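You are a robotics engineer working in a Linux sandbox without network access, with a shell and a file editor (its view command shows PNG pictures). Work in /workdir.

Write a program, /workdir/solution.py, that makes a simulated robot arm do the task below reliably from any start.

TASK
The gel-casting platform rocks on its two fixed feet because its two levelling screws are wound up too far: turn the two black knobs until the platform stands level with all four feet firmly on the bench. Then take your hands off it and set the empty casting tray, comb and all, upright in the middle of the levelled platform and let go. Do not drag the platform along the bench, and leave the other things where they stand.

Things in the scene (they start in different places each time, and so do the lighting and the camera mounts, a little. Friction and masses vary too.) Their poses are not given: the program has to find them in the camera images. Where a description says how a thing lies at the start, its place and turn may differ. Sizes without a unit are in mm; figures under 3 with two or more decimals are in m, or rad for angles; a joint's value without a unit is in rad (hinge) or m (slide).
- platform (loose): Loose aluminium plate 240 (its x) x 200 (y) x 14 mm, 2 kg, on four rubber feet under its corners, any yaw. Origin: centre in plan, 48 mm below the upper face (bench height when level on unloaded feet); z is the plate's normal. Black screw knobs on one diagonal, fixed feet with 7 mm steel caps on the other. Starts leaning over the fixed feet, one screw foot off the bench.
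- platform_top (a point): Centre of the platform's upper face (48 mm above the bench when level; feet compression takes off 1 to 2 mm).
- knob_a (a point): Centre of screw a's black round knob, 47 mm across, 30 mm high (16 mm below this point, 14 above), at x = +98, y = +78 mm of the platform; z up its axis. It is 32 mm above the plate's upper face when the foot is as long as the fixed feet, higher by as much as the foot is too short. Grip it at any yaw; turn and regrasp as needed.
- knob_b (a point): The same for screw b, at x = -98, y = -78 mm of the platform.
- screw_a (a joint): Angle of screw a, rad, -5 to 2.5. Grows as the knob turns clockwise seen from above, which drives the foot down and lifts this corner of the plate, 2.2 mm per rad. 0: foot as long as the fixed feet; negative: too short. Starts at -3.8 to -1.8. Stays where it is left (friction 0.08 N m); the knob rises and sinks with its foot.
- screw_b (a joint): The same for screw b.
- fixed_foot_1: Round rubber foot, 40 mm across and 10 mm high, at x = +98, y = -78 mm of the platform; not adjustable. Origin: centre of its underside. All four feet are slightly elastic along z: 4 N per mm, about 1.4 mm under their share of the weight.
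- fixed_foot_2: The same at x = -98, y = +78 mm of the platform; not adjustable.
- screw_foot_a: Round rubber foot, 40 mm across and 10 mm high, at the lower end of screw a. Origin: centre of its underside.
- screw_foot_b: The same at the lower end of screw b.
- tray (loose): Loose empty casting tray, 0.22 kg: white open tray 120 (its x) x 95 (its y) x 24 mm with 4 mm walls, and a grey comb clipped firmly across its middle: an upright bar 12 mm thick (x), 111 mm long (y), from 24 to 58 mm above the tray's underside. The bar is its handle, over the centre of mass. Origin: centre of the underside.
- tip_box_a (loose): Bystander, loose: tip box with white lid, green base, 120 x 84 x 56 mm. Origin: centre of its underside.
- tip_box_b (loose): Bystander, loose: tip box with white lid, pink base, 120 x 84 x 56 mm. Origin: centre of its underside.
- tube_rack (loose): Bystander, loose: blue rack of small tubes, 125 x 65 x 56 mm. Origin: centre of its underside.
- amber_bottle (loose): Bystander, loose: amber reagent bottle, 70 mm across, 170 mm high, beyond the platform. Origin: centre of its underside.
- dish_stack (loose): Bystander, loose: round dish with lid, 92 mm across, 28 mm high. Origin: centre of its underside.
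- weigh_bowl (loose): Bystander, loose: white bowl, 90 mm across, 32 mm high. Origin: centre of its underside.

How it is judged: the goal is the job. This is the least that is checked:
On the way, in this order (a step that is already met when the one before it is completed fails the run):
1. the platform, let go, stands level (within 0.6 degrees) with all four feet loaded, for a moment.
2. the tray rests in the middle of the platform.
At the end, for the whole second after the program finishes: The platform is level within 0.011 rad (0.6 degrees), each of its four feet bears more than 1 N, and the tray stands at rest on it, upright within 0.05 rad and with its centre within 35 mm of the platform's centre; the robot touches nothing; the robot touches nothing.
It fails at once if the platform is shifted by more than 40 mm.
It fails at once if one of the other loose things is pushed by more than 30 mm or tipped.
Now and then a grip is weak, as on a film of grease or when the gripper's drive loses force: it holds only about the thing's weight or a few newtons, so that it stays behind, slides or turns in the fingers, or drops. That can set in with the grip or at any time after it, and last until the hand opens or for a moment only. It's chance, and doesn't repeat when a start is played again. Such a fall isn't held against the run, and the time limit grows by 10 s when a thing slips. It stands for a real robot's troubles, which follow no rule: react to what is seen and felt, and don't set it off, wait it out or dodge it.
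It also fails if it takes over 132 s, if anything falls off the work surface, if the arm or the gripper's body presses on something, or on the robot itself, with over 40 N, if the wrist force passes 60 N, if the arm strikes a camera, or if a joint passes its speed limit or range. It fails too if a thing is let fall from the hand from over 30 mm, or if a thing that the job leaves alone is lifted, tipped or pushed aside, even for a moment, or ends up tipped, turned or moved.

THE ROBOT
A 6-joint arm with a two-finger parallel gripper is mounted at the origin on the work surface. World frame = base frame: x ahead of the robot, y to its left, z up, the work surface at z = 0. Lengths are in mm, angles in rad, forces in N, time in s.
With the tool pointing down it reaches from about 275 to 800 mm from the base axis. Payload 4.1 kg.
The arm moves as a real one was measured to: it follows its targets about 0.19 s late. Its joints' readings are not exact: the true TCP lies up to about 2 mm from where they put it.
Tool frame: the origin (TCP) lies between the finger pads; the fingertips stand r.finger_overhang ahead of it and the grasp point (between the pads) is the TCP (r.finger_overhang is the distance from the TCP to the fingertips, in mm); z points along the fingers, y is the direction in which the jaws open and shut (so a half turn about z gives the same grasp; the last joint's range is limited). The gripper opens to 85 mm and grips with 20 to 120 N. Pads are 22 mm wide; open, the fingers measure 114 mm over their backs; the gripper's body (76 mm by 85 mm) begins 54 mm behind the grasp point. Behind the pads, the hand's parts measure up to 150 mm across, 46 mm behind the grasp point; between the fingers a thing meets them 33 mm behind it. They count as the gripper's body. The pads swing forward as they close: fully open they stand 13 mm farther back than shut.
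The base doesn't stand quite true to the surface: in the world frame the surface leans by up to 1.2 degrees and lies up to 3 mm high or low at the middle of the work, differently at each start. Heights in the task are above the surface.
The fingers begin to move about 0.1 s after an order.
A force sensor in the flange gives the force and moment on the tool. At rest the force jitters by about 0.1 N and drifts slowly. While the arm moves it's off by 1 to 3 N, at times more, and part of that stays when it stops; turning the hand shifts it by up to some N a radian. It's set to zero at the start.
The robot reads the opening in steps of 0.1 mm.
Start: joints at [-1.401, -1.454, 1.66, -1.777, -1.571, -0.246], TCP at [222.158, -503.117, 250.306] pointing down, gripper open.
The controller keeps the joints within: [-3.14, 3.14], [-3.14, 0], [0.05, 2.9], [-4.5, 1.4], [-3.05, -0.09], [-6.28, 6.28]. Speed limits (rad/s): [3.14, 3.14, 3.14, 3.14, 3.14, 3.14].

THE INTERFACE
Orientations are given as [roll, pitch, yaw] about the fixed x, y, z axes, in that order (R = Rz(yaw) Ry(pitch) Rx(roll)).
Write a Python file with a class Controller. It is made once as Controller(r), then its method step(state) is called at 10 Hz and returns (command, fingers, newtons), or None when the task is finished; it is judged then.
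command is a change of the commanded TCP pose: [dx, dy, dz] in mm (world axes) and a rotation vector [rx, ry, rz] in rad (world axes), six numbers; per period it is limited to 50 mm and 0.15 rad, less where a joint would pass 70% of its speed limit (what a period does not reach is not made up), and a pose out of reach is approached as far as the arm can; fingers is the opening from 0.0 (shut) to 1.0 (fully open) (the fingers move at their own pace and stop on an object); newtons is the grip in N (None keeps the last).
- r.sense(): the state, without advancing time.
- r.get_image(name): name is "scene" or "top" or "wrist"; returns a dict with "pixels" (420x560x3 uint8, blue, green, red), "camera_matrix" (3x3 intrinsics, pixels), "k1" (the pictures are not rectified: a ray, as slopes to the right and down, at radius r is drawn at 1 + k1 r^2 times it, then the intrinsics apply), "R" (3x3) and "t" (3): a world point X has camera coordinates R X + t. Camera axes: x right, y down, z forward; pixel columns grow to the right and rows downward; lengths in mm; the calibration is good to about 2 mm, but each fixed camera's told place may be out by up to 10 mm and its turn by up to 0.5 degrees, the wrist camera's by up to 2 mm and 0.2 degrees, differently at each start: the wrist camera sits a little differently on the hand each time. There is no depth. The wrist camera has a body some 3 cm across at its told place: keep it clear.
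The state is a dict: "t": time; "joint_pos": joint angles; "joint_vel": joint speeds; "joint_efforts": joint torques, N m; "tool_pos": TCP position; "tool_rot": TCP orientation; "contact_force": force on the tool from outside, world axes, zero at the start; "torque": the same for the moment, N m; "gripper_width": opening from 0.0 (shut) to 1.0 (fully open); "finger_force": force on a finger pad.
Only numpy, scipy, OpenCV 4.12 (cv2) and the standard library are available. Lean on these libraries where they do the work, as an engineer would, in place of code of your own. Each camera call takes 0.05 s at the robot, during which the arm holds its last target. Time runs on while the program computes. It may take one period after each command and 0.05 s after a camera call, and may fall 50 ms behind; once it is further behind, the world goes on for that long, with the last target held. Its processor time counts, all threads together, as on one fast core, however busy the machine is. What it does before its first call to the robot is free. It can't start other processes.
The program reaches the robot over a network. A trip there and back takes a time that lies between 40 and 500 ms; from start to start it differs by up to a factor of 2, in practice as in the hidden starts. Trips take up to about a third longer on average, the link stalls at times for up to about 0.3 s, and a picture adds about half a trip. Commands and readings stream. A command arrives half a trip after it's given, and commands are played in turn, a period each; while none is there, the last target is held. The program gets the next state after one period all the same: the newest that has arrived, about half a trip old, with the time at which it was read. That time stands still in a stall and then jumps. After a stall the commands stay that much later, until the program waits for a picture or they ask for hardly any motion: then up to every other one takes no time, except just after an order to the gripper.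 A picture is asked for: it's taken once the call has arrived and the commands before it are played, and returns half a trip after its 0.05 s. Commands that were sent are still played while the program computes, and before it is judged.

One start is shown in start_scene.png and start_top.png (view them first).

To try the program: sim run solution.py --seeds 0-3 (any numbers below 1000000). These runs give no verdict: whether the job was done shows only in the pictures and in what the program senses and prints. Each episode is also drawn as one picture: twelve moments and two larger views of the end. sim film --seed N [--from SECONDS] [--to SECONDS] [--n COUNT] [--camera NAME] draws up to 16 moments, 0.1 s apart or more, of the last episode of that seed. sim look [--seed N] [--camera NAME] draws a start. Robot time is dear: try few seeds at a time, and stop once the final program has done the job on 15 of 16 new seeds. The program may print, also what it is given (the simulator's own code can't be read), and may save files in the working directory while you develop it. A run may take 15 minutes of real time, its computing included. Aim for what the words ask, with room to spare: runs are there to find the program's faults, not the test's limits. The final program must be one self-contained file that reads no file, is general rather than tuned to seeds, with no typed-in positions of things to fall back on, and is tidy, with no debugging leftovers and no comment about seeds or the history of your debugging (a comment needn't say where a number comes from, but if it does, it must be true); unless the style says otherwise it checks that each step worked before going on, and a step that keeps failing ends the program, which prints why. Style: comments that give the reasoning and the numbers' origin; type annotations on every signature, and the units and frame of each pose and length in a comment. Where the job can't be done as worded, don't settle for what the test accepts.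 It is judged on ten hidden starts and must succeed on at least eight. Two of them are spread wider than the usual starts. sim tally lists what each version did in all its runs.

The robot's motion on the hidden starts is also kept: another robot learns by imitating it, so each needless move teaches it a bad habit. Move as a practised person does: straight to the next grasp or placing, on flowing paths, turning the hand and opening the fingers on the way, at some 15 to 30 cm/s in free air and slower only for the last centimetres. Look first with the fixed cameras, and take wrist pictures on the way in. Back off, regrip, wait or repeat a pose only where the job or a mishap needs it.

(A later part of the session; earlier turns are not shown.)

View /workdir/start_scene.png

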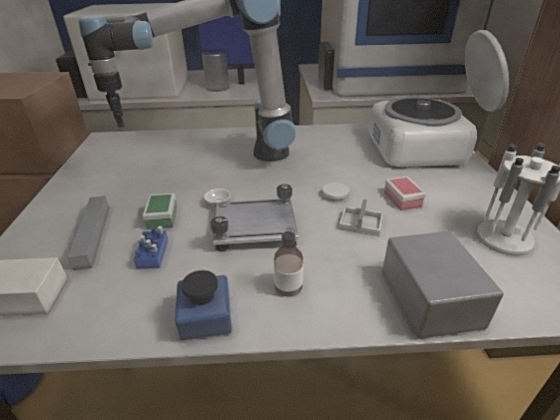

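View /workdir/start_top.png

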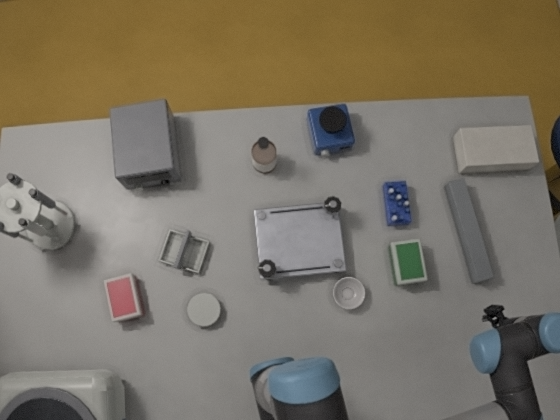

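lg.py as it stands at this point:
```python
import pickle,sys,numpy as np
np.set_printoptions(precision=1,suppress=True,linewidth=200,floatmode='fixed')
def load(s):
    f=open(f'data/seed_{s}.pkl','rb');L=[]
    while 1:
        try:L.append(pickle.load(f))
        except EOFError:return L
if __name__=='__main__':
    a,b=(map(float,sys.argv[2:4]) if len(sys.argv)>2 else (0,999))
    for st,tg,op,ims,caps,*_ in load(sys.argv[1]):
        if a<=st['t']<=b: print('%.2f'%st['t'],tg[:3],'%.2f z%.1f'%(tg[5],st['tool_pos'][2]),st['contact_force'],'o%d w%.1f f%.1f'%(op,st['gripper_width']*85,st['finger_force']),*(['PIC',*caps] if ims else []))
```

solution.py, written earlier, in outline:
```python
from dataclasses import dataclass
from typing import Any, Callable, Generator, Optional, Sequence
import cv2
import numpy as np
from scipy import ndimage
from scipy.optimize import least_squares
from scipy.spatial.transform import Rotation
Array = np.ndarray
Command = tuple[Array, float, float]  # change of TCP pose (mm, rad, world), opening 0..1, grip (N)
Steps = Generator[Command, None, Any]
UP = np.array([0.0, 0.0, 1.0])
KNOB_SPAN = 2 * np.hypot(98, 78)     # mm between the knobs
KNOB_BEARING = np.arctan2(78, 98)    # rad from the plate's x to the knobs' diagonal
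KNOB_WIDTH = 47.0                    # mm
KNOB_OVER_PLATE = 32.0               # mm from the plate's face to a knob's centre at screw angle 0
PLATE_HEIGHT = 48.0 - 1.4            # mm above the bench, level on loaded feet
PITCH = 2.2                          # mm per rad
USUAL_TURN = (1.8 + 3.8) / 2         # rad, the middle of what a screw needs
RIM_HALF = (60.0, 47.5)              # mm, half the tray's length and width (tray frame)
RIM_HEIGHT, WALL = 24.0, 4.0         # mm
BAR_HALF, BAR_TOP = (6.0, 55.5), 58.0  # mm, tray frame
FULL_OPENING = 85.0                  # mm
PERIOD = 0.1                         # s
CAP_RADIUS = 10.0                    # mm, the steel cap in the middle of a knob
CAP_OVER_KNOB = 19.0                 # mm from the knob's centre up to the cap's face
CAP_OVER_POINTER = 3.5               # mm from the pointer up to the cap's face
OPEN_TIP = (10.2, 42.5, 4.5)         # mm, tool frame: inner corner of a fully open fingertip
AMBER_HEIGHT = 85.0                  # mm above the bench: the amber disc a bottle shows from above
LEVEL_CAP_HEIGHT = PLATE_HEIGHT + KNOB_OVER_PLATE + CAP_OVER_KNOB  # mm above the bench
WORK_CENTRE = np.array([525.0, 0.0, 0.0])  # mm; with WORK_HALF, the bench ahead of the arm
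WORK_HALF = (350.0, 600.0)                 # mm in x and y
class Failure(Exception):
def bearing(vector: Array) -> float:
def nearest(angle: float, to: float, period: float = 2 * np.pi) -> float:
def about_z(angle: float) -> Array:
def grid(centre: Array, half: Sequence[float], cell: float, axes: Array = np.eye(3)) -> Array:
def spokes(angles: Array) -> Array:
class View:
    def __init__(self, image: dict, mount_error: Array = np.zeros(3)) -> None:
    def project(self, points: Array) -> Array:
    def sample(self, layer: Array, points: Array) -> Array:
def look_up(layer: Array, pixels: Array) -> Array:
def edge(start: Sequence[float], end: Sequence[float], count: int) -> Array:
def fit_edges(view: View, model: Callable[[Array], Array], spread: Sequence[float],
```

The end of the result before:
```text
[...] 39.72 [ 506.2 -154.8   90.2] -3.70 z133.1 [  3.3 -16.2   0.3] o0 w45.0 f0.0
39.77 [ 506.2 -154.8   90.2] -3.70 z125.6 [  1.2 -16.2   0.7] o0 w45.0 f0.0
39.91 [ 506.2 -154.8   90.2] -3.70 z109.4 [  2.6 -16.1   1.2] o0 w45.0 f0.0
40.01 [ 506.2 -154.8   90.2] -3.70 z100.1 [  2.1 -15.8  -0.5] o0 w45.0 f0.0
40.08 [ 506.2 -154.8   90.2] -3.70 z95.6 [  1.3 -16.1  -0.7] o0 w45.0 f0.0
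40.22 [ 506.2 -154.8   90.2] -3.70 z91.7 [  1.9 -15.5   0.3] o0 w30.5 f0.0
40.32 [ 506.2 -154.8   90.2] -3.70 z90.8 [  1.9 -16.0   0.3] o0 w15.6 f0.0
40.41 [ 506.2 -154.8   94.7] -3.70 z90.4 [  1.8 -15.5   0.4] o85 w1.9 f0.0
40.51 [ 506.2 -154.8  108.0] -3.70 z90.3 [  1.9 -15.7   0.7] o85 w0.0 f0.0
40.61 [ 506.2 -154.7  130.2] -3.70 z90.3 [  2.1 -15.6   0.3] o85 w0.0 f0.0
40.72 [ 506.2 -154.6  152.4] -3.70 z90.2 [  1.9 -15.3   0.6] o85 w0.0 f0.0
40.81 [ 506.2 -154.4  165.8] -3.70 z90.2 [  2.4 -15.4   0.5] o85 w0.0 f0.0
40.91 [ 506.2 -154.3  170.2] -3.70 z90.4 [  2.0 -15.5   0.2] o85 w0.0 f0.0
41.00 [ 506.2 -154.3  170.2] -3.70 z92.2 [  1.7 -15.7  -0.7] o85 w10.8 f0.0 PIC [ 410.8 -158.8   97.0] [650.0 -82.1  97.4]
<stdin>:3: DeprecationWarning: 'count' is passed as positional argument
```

```bash
cd /workdir; cat > ims.py <<'E'
from lg import *
import cv2
I=[i[1]['pixels'] for s in sys.argv[1:] for l in load(s) for i in l[3]][2:14]
I+=[I[0]*0]*(-len(I)%3)
cv2.imwrite('pics/z.png',np.vstack([np.hstack(I[i:i+3]) for i in range(0,len(I),3)]))
E
python3 ims.py 0
```

View /workdir/pics/z.png

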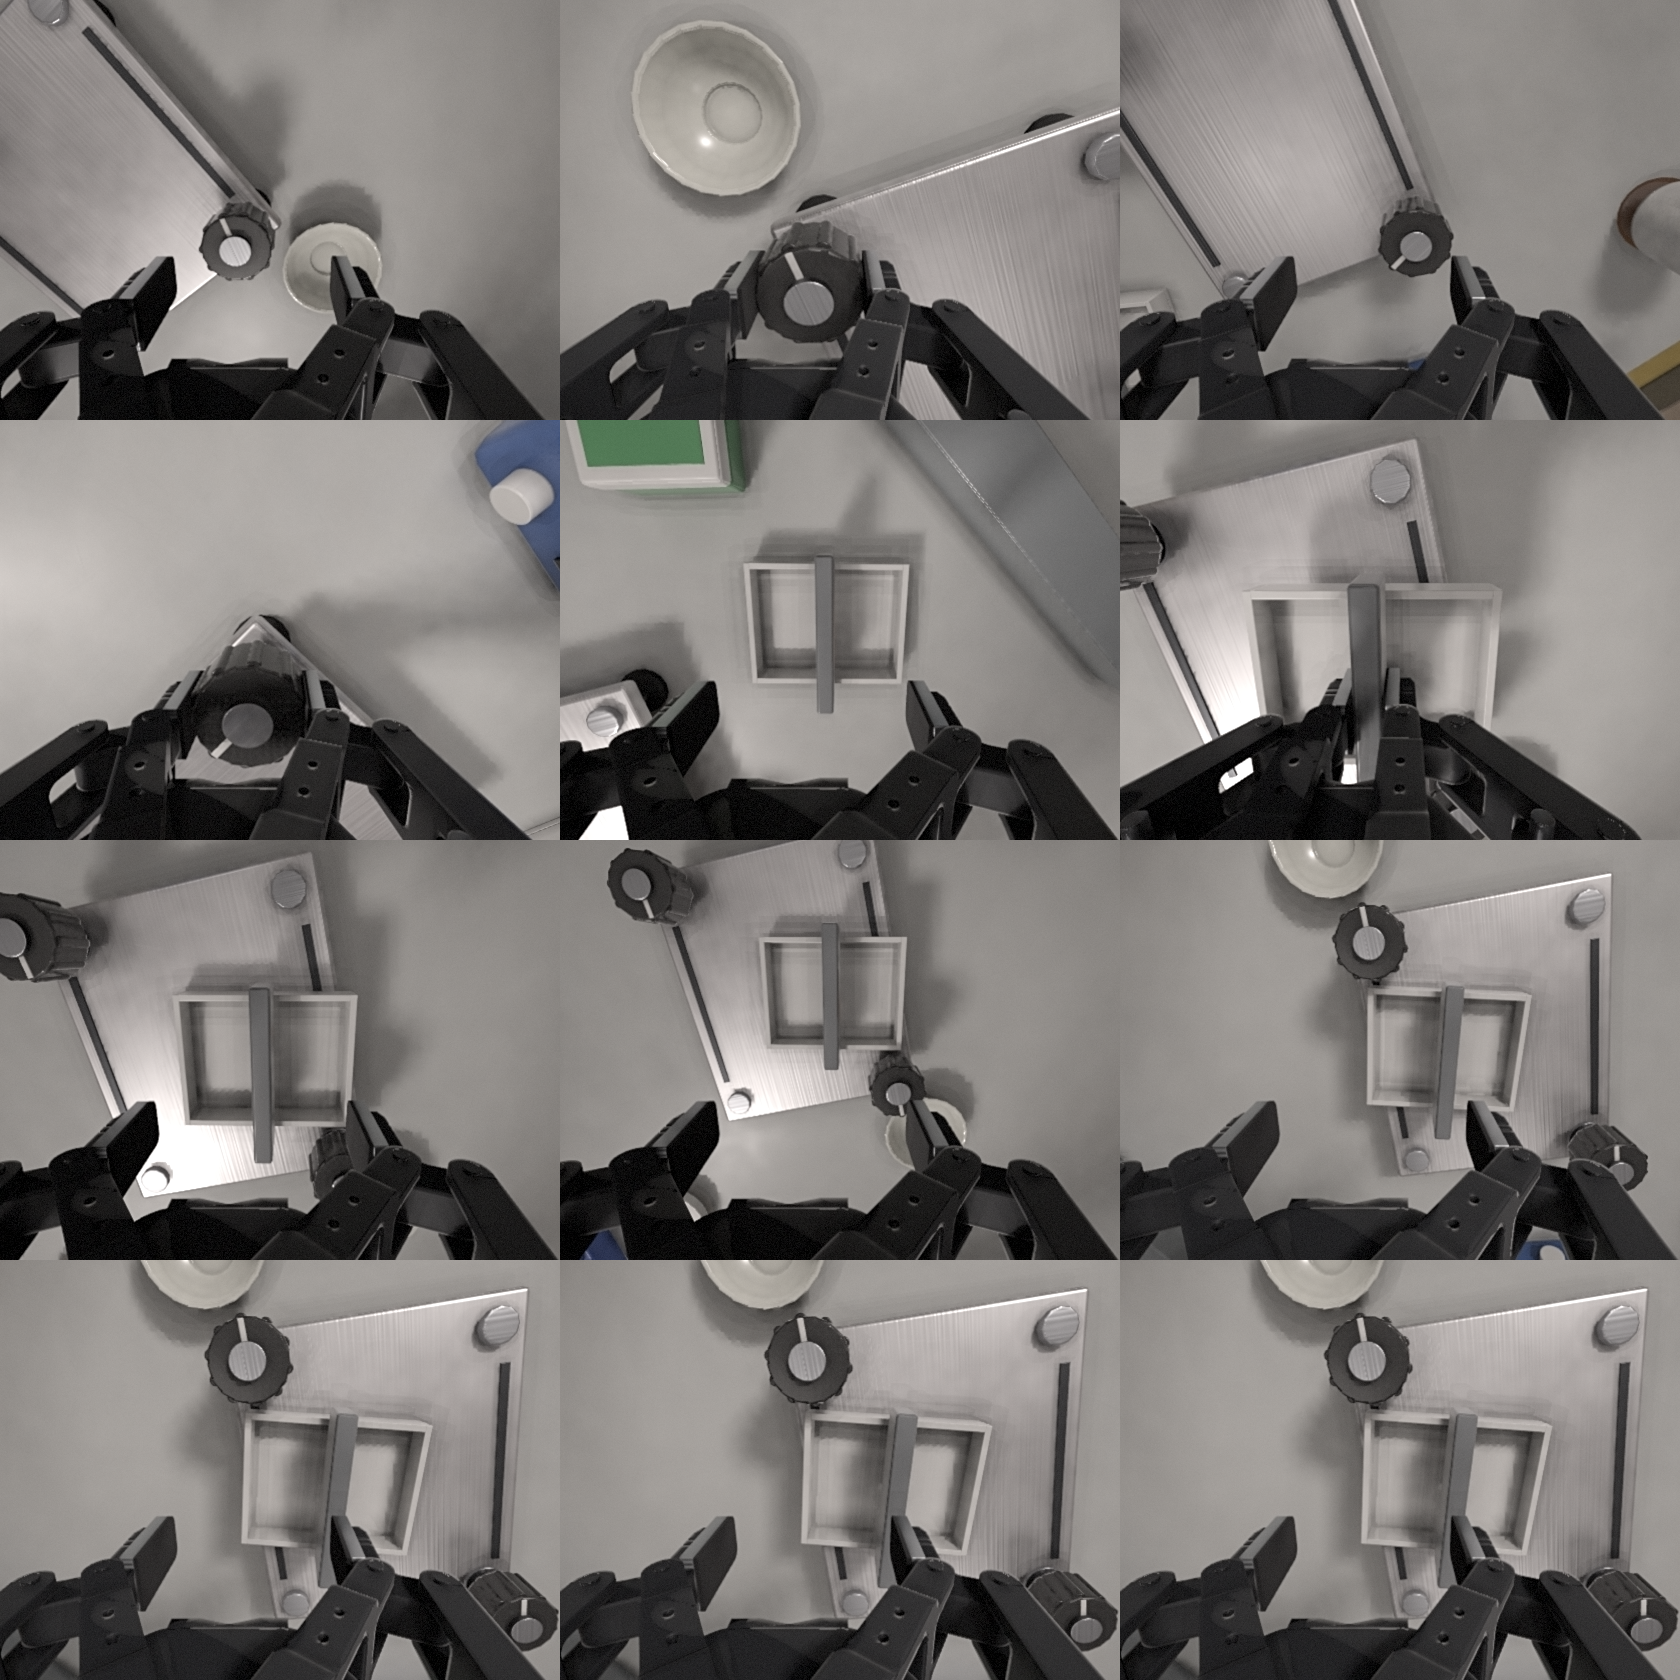

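```bash
cd /workdir; cat > t6.py <<'E'
from lg import *
from solution import *
L=load(0); P=[(i,l) for l in L for i in l[3]]; O=[]
for n in (7,8,9,10,11,13):
    i,l=P[n]; v=View(i[1],l[5]); im=v.colour.copy(); c=(l[4][0]+l[4][1])/2-51*UP
    for p in l[4]+[c]: cv2.drawMarker(im,tuple(v.project(p).astype(int).tolist()),(0,0,255))
    s,r=search_tray(v,c+24*UP,(115,115)); q,T=measure_tray(v,r,.02); print(n,i[2],i[3],'%.2f %.2f'%(s,q),r.origin,T.origin,T.lean())
    for e in v.project(tray_outline()@T.axes.T+T.origin).astype(int).tolist(): cv2.line(im,e[0],e[1],(0,255,0))
    T=locate_tray(v,c,True); print('   ',T and (T.origin,T.lean()))
    O.append(im)
print(len(P))
cv2.imwrite('pics/z.png',np.vstack([np.hstack(O[:3]),np.hstack(O[3:])]))
E
python3 t6.py
```

View /workdir/pics/z.png

View /workdir/pics/film_12_0.png

```text
7 21.2917 [ 530.4 -120.4  121.2    0.0    0.0   -6.9] 0.35 0.36 [456.6 -14.2  46.2] [460.8 -20.0  50.4] 0.051878465025833716
    None
8 24.6 [ 530.4 -120.4  171.2    0.0    0.0   -6.9] 0.46 0.42 [ 530.3 -168.0   46.2] [ 529.7 -168.3   45.0] 0.09999815259987546
    (array([ 507.2, -153.8,   45.5]), 0.019746781037648608)
9 25.925 [489.9 -91.0 231.2   0.0   0.0  -6.9] 0.64 0.90 [ 508.6 -154.0   46.2] [ 507.5 -153.9   45.5] 0.014011556307643213
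    (array([ 507.5, -153.9,   45.5]), 0.014046145494801616)
10 29.6417 [ 507.5 -153.9  170.5    0.0    0.0   -3.7] 0.69 0.83 [ 505.1 -154.7   46.2] [ 506.2 -154.5   45.2] 0.012561868258272072
    (array([ 506.2, -154.5,   45.2]), 0.01249607692813134)
11 32.8083 [ 506.2 -154.5  170.2    0.0    0.0   -3.7] 0.46 0.80 [ 506.5 -154.3   46.2] [ 506.2 -154.3   45.3] 0.012151923210335171
    (array([ 506.2, -154.3,   45.3]), 0.011942334053159859)
13 41.0 [ 506.2 -154.3  170.2    0.0    0.0   -3.7] 0.48 0.80 [ 506.5 -154.3   46.2] [ 506.3 -154.3   45.2] 0.012101553297502442
    (array([ 506.3, -154.3,   45.2]), 0.01216304138246637)
14
```

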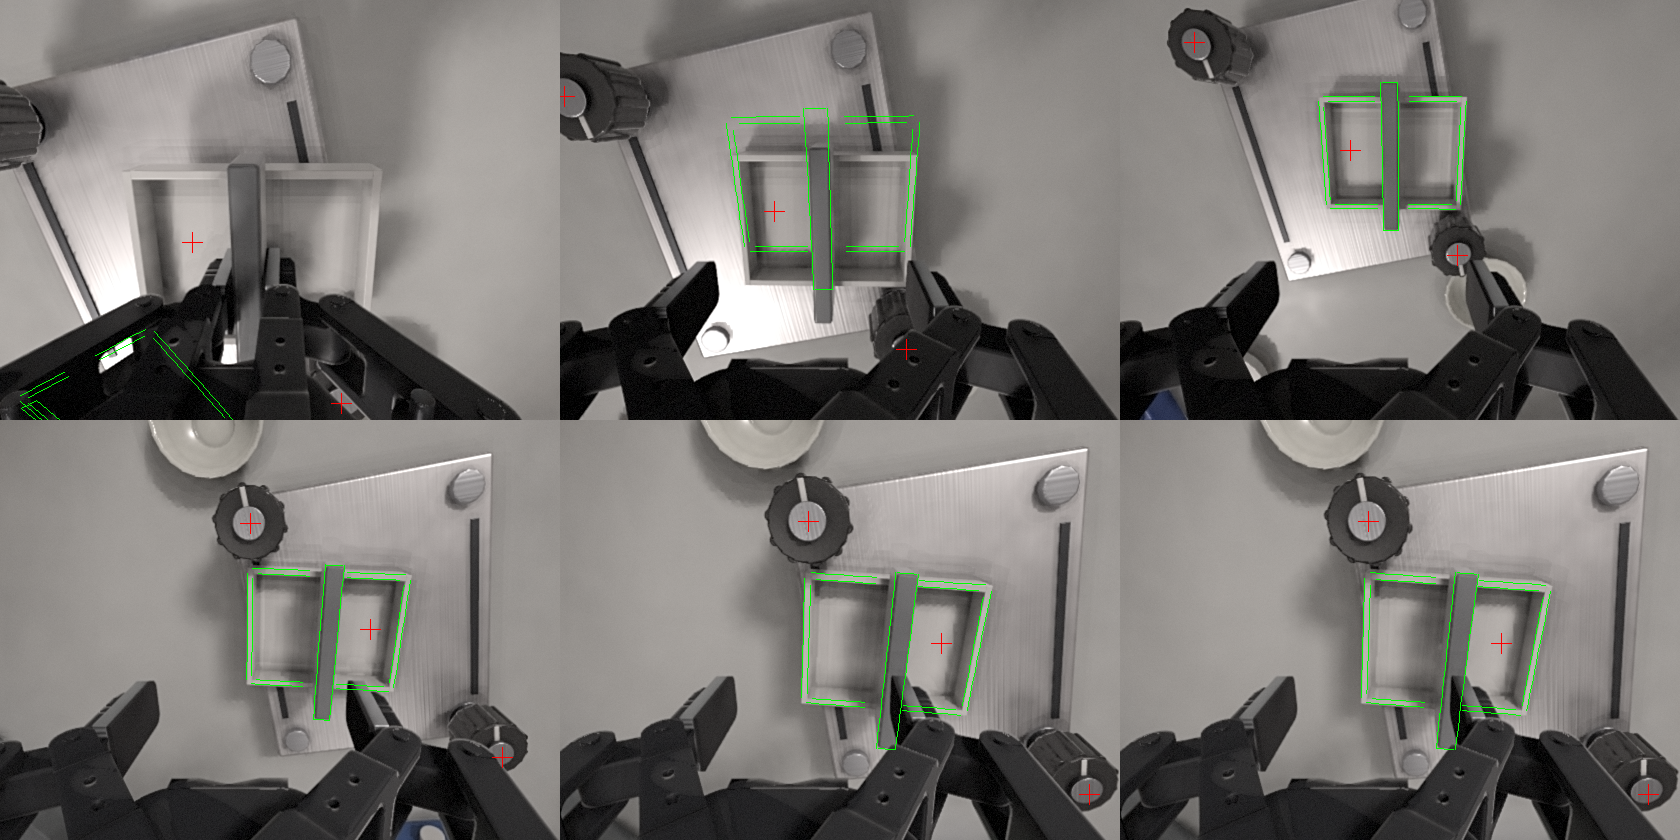

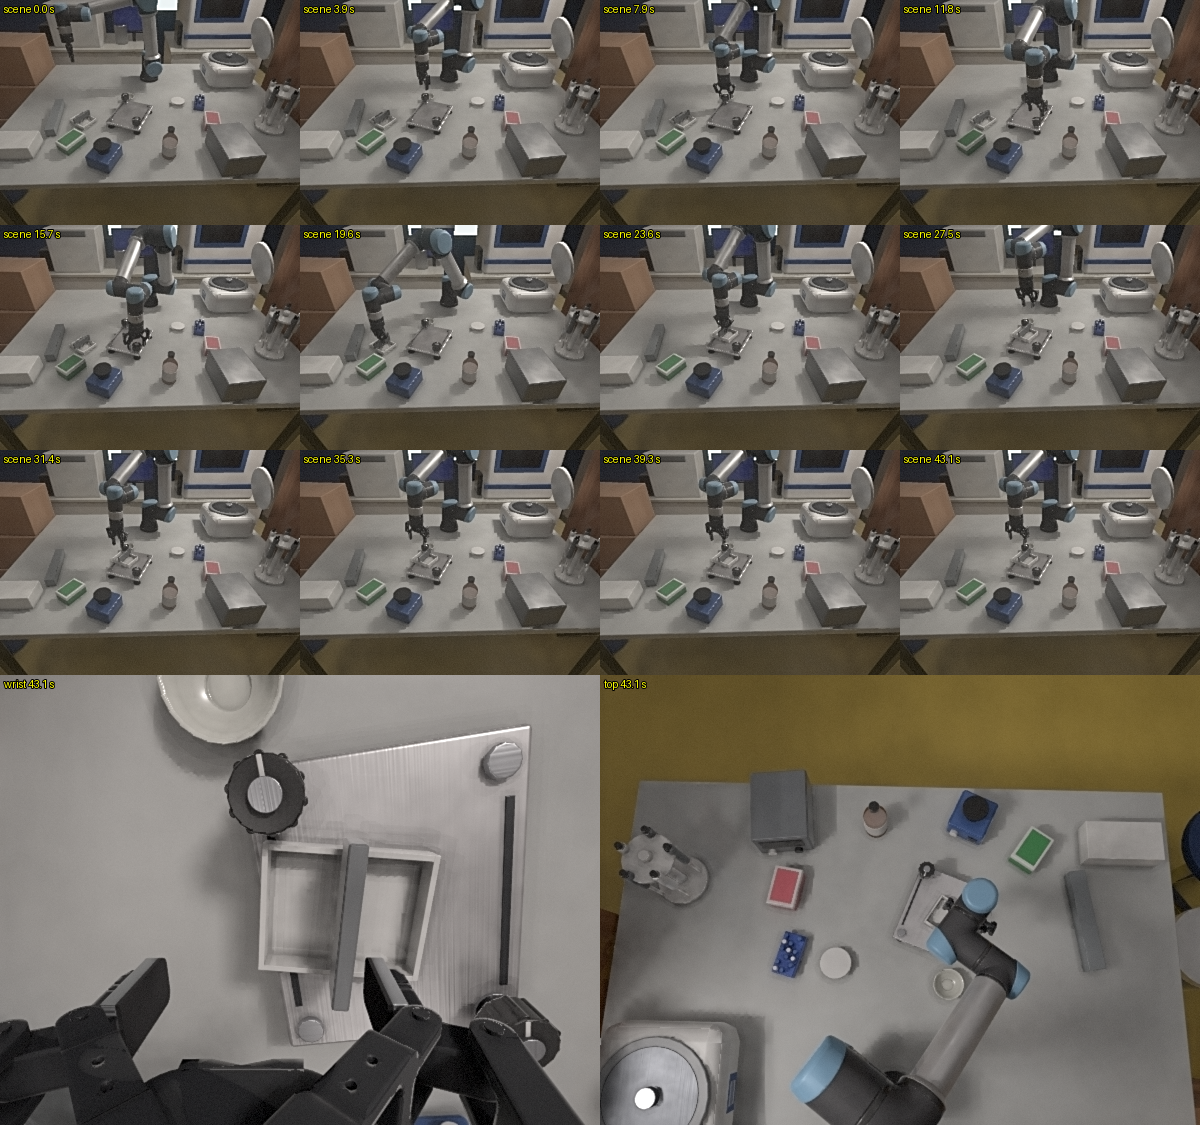

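```bash
cd /workdir; python3 - <<'E'
from lg import *
for st,tg,*_ in load(0):
    if 14<st['t']<24 or 4<st['t']<4.4: print('%.2f'%st['t'],tg[:3],st['tool_pos'],'%.3f %.3f'%(tg[5]+2*np.pi,st['tool_rot'][2]),st['joint_pos'].round(2).tolist())
E
```

```text
4.05 [ 410.9 -159.9  148.3] [ 410.7 -160.6  157.8] 5.247 -1.036 [-0.68, -1.64, 2.11, -2.03, -1.57, 0.35]
4.12 [ 410.9 -159.9  136.6] [ 410.8 -160.3  157.7] 5.247 -1.036 [-0.68, -1.64, 2.11, -2.03, -1.57, 0.36]
4.25 [ 410.9 -159.9  122.7] [ 411.0 -160.1  157.6] 5.247 -1.036 [-0.68, -1.64, 2.11, -2.03, -1.57, 0.36]
4.34 [ 410.9 -159.9  108.7] [ 411.0 -160.0  157.6] 5.247 -1.036 [-0.68, -1.64, 2.11, -2.03, -1.57, 0.36]
14.08 [649.8 -82.0  82.1] [649.9 -82.2  82.2] 0.468 1.379 [-0.33, -1.07, 1.6, -2.1, -1.57, 4.57]
14.15 [649.7 -82.0  82.1] [649.8 -82.2  82.1] 0.400 1.289 [-0.33, -1.07, 1.6, -2.1, -1.57, 4.66]
14.26 [649.6 -82.0  82.1] [649.8 -82.2  82.1] 0.378 1.143 [-0.33, -1.07, 1.6, -2.1, -1.57, 4.81]
14.37 [649.6 -82.0  82.1] [649.7 -82.2  82.0] 0.378 0.997 [-0.33, -1.07, 1.6, -2.1, -1.57, 4.95]
14.47 [649.6 -82.0  82.1] [649.6 -82.2  81.9] 0.378 0.862 [-0.33, -1.07, 1.6, -2.1, -1.57, 5.09]
15.19 [649.6 -82.0  86.8] [649.6 -82.0  82.1] 0.378 0.380 [-0.33, -1.07, 1.61, -2.1, -1.57, 5.57]
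15.32 [649.6 -82.0 100.6] [649.6 -82.0  82.1] 0.378 0.378 [-0.33, -1.07, 1.61, -2.1, -1.57, 5.57]
15.43 [649.6 -82.0 119.1] [649.6 -82.0  82.1] 0.378 0.378 [-0.33, -1.07, 1.61, -2.1, -1.57, 5.57]
15.53 [648.2 -86.4 133.0] [649.6 -82.0  82.1] 0.364 0.378 [-0.33, -1.07, 1.61, -2.1, -1.57, 5.57]
15.59 [644.0 -99.5 137.6] [649.6 -82.0  82.1] 0.322 0.378 [-0.33, -1.07, 1.61, -2.1, -1.57, 5.57]
15.72 [ 637.0 -121.4  137.6] [649.5 -82.0  82.3] 0.252 0.378 [-0.33, -1.07, 1.61, -2.1, -1.57, 5.57]
15.82 [ 628.5 -147.7  137.6] [649.5 -82.0  84.8] 0.168 0.378 [-0.33, -1.07, 1.6, -2.1, -1.57, 5.57]
15.92 [ 620.1 -173.9  137.6] [649.5 -82.0  92.8] 0.084 0.378 [-0.33, -1.08, 1.59, -2.08, -1.57, 5.57]
16.03 [ 611.7 -200.2  137.6] [649.6 -82.5 108.5] 0.000 0.376 [-0.33, -1.1, 1.58, -2.04, -1.57, 5.57]
16.13 [ 603.3 -226.5  137.6] [648.8 -85.6 122.2] -0.083 0.366 [-0.34, -1.12, 1.56, -2.02, -1.57, 5.58]
16.23 [ 594.9 -252.7  137.6] [646.0 -94.6 131.2] -0.167 0.337 [-0.35, -1.13, 1.55, -2.0, -1.57, 5.59]
16.32 [ 586.4 -279.0  137.6] [ 641.5 -108.7  135.0] -0.251 0.293 [-0.38, -1.14, 1.56, -1.99, -1.57, 5.62]
16.40 [ 578.0 -305.3  137.6] [ 636.8 -123.7  136.4] -0.335 0.245 [-0.4, -1.14, 1.56, -1.99, -1.57, 5.64]
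16.50 [ 569.6 -331.5  137.6] [ 629.4 -147.0  137.2] -0.419 0.171 [-0.44, -1.15, 1.57, -1.99, -1.57, 5.67]
16.63 [ 561.2 -357.8  137.6] [ 618.7 -180.8  137.5] -0.503 0.063 [-0.49, -1.15, 1.57, -1.99, -1.57, 5.73]
16.73 [ 554.1 -379.7  137.6] [ 610.9 -205.0  137.6] -0.572 -0.014 [-0.53, -1.15, 1.57, -1.99, -1.57, 5.76]
16.82 [ 549.9 -392.8  135.5] [ 605.5 -221.6  137.6] -0.614 -0.067 [-0.56, -1.15, 1.57, -1.99, -1.57, 5.79]
16.93 [ 548.5 -397.2  131.3] [ 597.7 -246.0  137.6] -0.628 -0.145 [-0.6, -1.15, 1.57, -1.99, -1.57, 5.83]
17.01 [ 548.5 -397.2  127.1] [ 591.2 -266.6  137.6] -0.628 -0.211 [-0.63, -1.14, 1.56, -1.99, -1.57, 5.86]
17.12 [ 548.5 -397.2  125.0] [ 581.6 -296.6  137.6] -0.628 -0.307 [-0.68, -1.13, 1.54, -1.98, -1.57, 5.91]
17.23 [ 549.1 -397.2  122.7] [ 573.3 -322.6  137.7] -0.628 -0.390 [-0.72, -1.12, 1.53, -1.98, -1.57, 5.96]
17.98 [ 550.3 -397.3  115.8] [ 548.6 -397.0  125.3] -0.628 -0.628 [-0.83, -1.07, 1.48, -1.98, -1.57, 6.09]
18.11 [ 551.5 -397.4  104.2] [ 548.5 -397.1  125.1] -0.628 -0.628 [-0.83, -1.07, 1.48, -1.98, -1.57, 6.09]
18.21 [ 552.1 -397.4   90.3] [ 548.5 -397.2  125.0] -0.628 -0.628 [-0.83, -1.07, 1.48, -1.98, -1.57, 6.09]
18.30 [ 552.1 -397.4   76.5] [ 548.5 -397.2  125.0] -0.628 -0.628 [-0.83, -1.07, 1.48, -1.98, -1.57, 6.09]
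18.41 [ 552.1 -397.4   62.6] [ 548.6 -397.2  124.8] -0.628 -0.628 [-0.83, -1.07, 1.48, -1.98, -1.57, 6.09]
18.51 [ 552.1 -397.4   51.1] [ 549.0 -397.3  123.2] -0.628 -0.628 [-0.83, -1.07, 1.48, -1.98, -1.57, 6.09]
18.58 [ 552.1 -397.4   44.1] [ 549.6 -397.3  120.1] -0.628 -0.628 [-0.82, -1.06, 1.48, -1.99, -1.57, 6.09]
18.70 [ 552.1 -397.4   41.8] [ 550.8 -397.4  110.8] -0.628 -0.628 [-0.82, -1.05, 1.49, -2.01, -1.57, 6.09]
18.82 [ 552.1 -397.4   41.8] [ 551.7 -397.5   97.3] -0.628 -0.628 [-0.82, -1.04, 1.5, -2.04, -1.57, 6.09]
18.91 [ 552.1 -397.4   41.8] [ 552.0 -397.6   85.4] -0.628 -0.628 [-0.82, -1.02, 1.52, -2.06, -1.57, 6.09]
19.02 [ 552.1 -397.4   41.8] [ 552.1 -397.5   71.9] -0.628 -0.628 [-0.82, -1.01, 1.53, -2.09, -1.57, 6.09]
19.12 [ 552.1 -397.4   41.8] [ 552.2 -397.5   61.4] -0.628 -0.628 [-0.82, -0.99, 1.54, -2.12, -1.57, 6.09]
19.21 [ 552.1 -397.4   41.8] [ 552.1 -397.4   53.1] -0.628 -0.628 [-0.82, -0.98, 1.55, -2.13, -1.57, 6.09]
19.32 [ 552.1 -397.4   41.8] [ 552.1 -397.4   46.5] -0.628 -0.628 [-0.82, -0.98, 1.55, -2.15, -1.57, 6.09]
19.41 [ 552.1 -397.4   41.8] [ 552.1 -397.4   43.7] -0.628 -0.628 [-0.82, -0.97, 1.55, -2.15, -1.57, 6.09]
19.52 [ 552.1 -397.4   41.8] [ 552.1 -397.4   42.5] -0.628 -0.628 [-0.82, -0.97, 1.56, -2.16, -1.57, 6.09]
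19.62 [ 552.1 -397.4   46.2] [ 552.2 -397.5   42.3] -0.628 -0.628 [-0.82, -0.97, 1.56, -2.16, -1.57, 6.09]
19.72 [ 552.1 -397.4   59.4] [ 552.2 -397.5   42.3] -0.628 -0.628 [-0.82, -0.97, 1.56, -2.16, -1.57, 6.09]
19.82 [ 552.1 -397.4   81.5] [ 552.2 -397.5   42.2] -0.628 -0.628 [-0.82, -0.97, 1.56, -2.16, -1.57, 6.09]
19.92 [ 552.1 -397.4  103.5] [ 552.2 -397.5   42.2] -0.628 -0.628 [-0.82, -0.97, 1.56, -2.16, -1.57, 6.09]
19.98 [ 551.7 -392.8  116.8] [ 552.2 -397.5   42.2] -0.628 -0.628 [-0.82, -0.97, 1.56, -2.16, -1.57, 6.09]
20.11 [ 550.7 -378.9  121.2] [ 552.2 -397.5   42.3] -0.628 -0.628 [-0.82, -0.97, 1.56, -2.16, -1.57, 6.09]
20.20 [ 548.8 -355.9  121.2] [ 552.0 -397.3   43.1] -0.628 -0.628 [-0.82, -0.97, 1.56, -2.15, -1.57, 6.09]
20.30 [ 546.7 -328.2  121.2] [ 551.9 -397.2   48.6] -0.628 -0.628 [-0.82, -0.98, 1.55, -2.14, -1.57, 6.09]
20.42 [ 544.5 -300.5  121.2] [ 552.0 -397.3   63.9] -0.628 -0.628 [-0.82, -1.0, 1.54, -2.11, -1.57, 6.09]
20.52 [ 542.3 -272.8  121.2] [ 552.2 -397.4   82.5] -0.628 -0.629 [-0.82, -1.02, 1.52, -2.07, -1.57, 6.09]
20.61 [ 540.2 -245.1  121.2] [ 552.2 -395.9   98.7] -0.628 -0.629 [-0.82, -1.04, 1.5, -2.04, -1.57, 6.09]
20.71 [ 538.0 -217.4  121.2] [ 551.6 -389.3  111.0] -0.628 -0.629 [-0.81, -1.06, 1.5, -2.02, -1.57, 6.1]
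20.82 [ 535.8 -189.7  121.2] [ 550.5 -373.7  117.5] -0.628 -0.629 [-0.8, -1.09, 1.53, -2.01, -1.57, 6.11]
20.91 [ 533.6 -162.0  121.2] [ 549.1 -354.2  119.7] -0.628 -0.629 [-0.78, -1.12, 1.57, -2.02, -1.57, 6.13]
20.99 [ 531.8 -138.9  121.2] [ 547.7 -333.5  120.5] -0.628 -0.629 [-0.76, -1.14, 1.61, -2.03, -1.57, 6.15]
21.11 [ 530.7 -125.1  121.2] [ 545.4 -302.4  121.0] -0.628 -0.629 [-0.72, -1.18, 1.66, -2.05, -1.57, 6.19]
21.18 [ 530.4 -120.4  121.2] [ 543.9 -281.9  121.1] -0.628 -0.629 [-0.7, -1.21, 1.69, -2.06, -1.57, 6.21]
21.29 [ 530.4 -120.4  120.2] [ 541.0 -252.7  121.2] -0.628 -0.627 [-0.66, -1.24, 1.74, -2.07, -1.57, 6.25]
22.11 [ 530.4 -120.4  117.2] [ 507.1 -155.6  121.0] -0.628 -0.566 [-0.57, -1.39, 1.94, -2.12, -1.54, 6.28]
22.20 [ 530.4 -120.4  112.2] [ 507.0 -155.3  121.0] -0.628 -0.566 [-0.57, -1.39, 1.94, -2.12, -1.54, 6.28]
22.29 [ 530.4 -120.4  106.2] [ 506.9 -155.2  121.0] -0.628 -0.566 [-0.57, -1.39, 1.94, -2.12, -1.54, 6.28]
22.38 [ 530.4 -120.4  100.2] [ 506.9 -155.2  121.0] -0.628 -0.566 [-0.57, -1.39, 1.94, -2.12, -1.54, 6.28]
22.51 [ 530.4 -120.4   95.2] [ 506.9 -155.2  120.9] -0.628 -0.566 [-0.57, -1.39, 1.94, -2.12, -1.54, 6.28]
22.60 [ 530.4 -120.4   92.2] [ 506.9 -155.2  120.3] -0.628 -0.566 [-0.57, -1.39, 1.94, -2.12, -1.54, 6.28]
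22.70 [ 530.4 -120.4   91.2] [ 506.9 -155.2  118.5] -0.628 -0.566 [-0.57, -1.38, 1.94, -2.13, -1.54, 6.28]
22.80 [ 530.4 -120.4   91.2] [ 506.9 -155.2  115.1] -0.628 -0.566 [-0.57, -1.38, 1.95, -2.14, -1.54, 6.28]
22.89 [ 530.4 -120.4   91.2] [ 506.9 -155.2  110.7] -0.628 -0.566 [-0.57, -1.37, 1.95, -2.15, -1.54, 6.28]
22.98 [ 530.4 -120.4   91.2] [ 506.9 -155.2  106.3] -0.628 -0.566 [-0.57, -1.37, 1.96, -2.16, -1.54, 6.28]
23.08 [ 530.4 -120.4   91.2] [ 506.9 -155.2  100.4] -0.628 -0.566 [-0.57, -1.36, 1.97, -2.18, -1.54, 6.28]
23.20 [ 530.4 -120.4   91.2] [ 506.9 -155.2   95.4] -0.628 -0.566 [-0.57, -1.35, 1.97, -2.19, -1.54, 6.28]
23.29 [ 530.4 -120.4   91.2] [ 506.8 -155.2   93.0] -0.628 -0.566 [-0.57, -1.35, 1.98, -2.2, -1.54, 6.28]
23.40 [ 530.4 -120.4   91.2] [ 506.9 -155.3   91.9] -0.628 -0.566 [-0.57, -1.35, 1.98, -2.2, -1.54, 6.28]
23.49 [ 530.4 -120.4   91.2] [ 507.0 -155.3   91.7] -0.628 -0.566 [-0.57, -1.35, 1.98, -2.2, -1.54, 6.28]
23.61 [ 530.4 -120.4   91.2] [ 507.1 -155.3   91.5] -0.628 -0.566 [-0.57, -1.35, 1.98, -2.2, -1.54, 6.28]
23.69 [ 530.4 -120.4   91.2] [ 507.1 -155.3   91.5] -0.628 -0.565 [-0.57, -1.35, 1.98, -2.2, -1.54, 6.28]
23.79 [ 530.4 -120.4   91.2] [ 507.1 -155.3   91.5] -0.628 -0.565 [-0.57, -1.35, 1.98, -2.2, -1.54, 6.28]
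23.91 [ 530.4 -120.4   91.2] [ 507.1 -155.3   91.5] -0.628 -0.565 [-0.57, -1.35, 1.98, -2.2, -1.54, 6.28]
23.98 [ 530.4 -120.4   95.6] [ 507.0 -155.3   91.3] -0.628 -0.566 [-0.57, -1.35, 1.98, -2.2, -1.54, 6.28]
```

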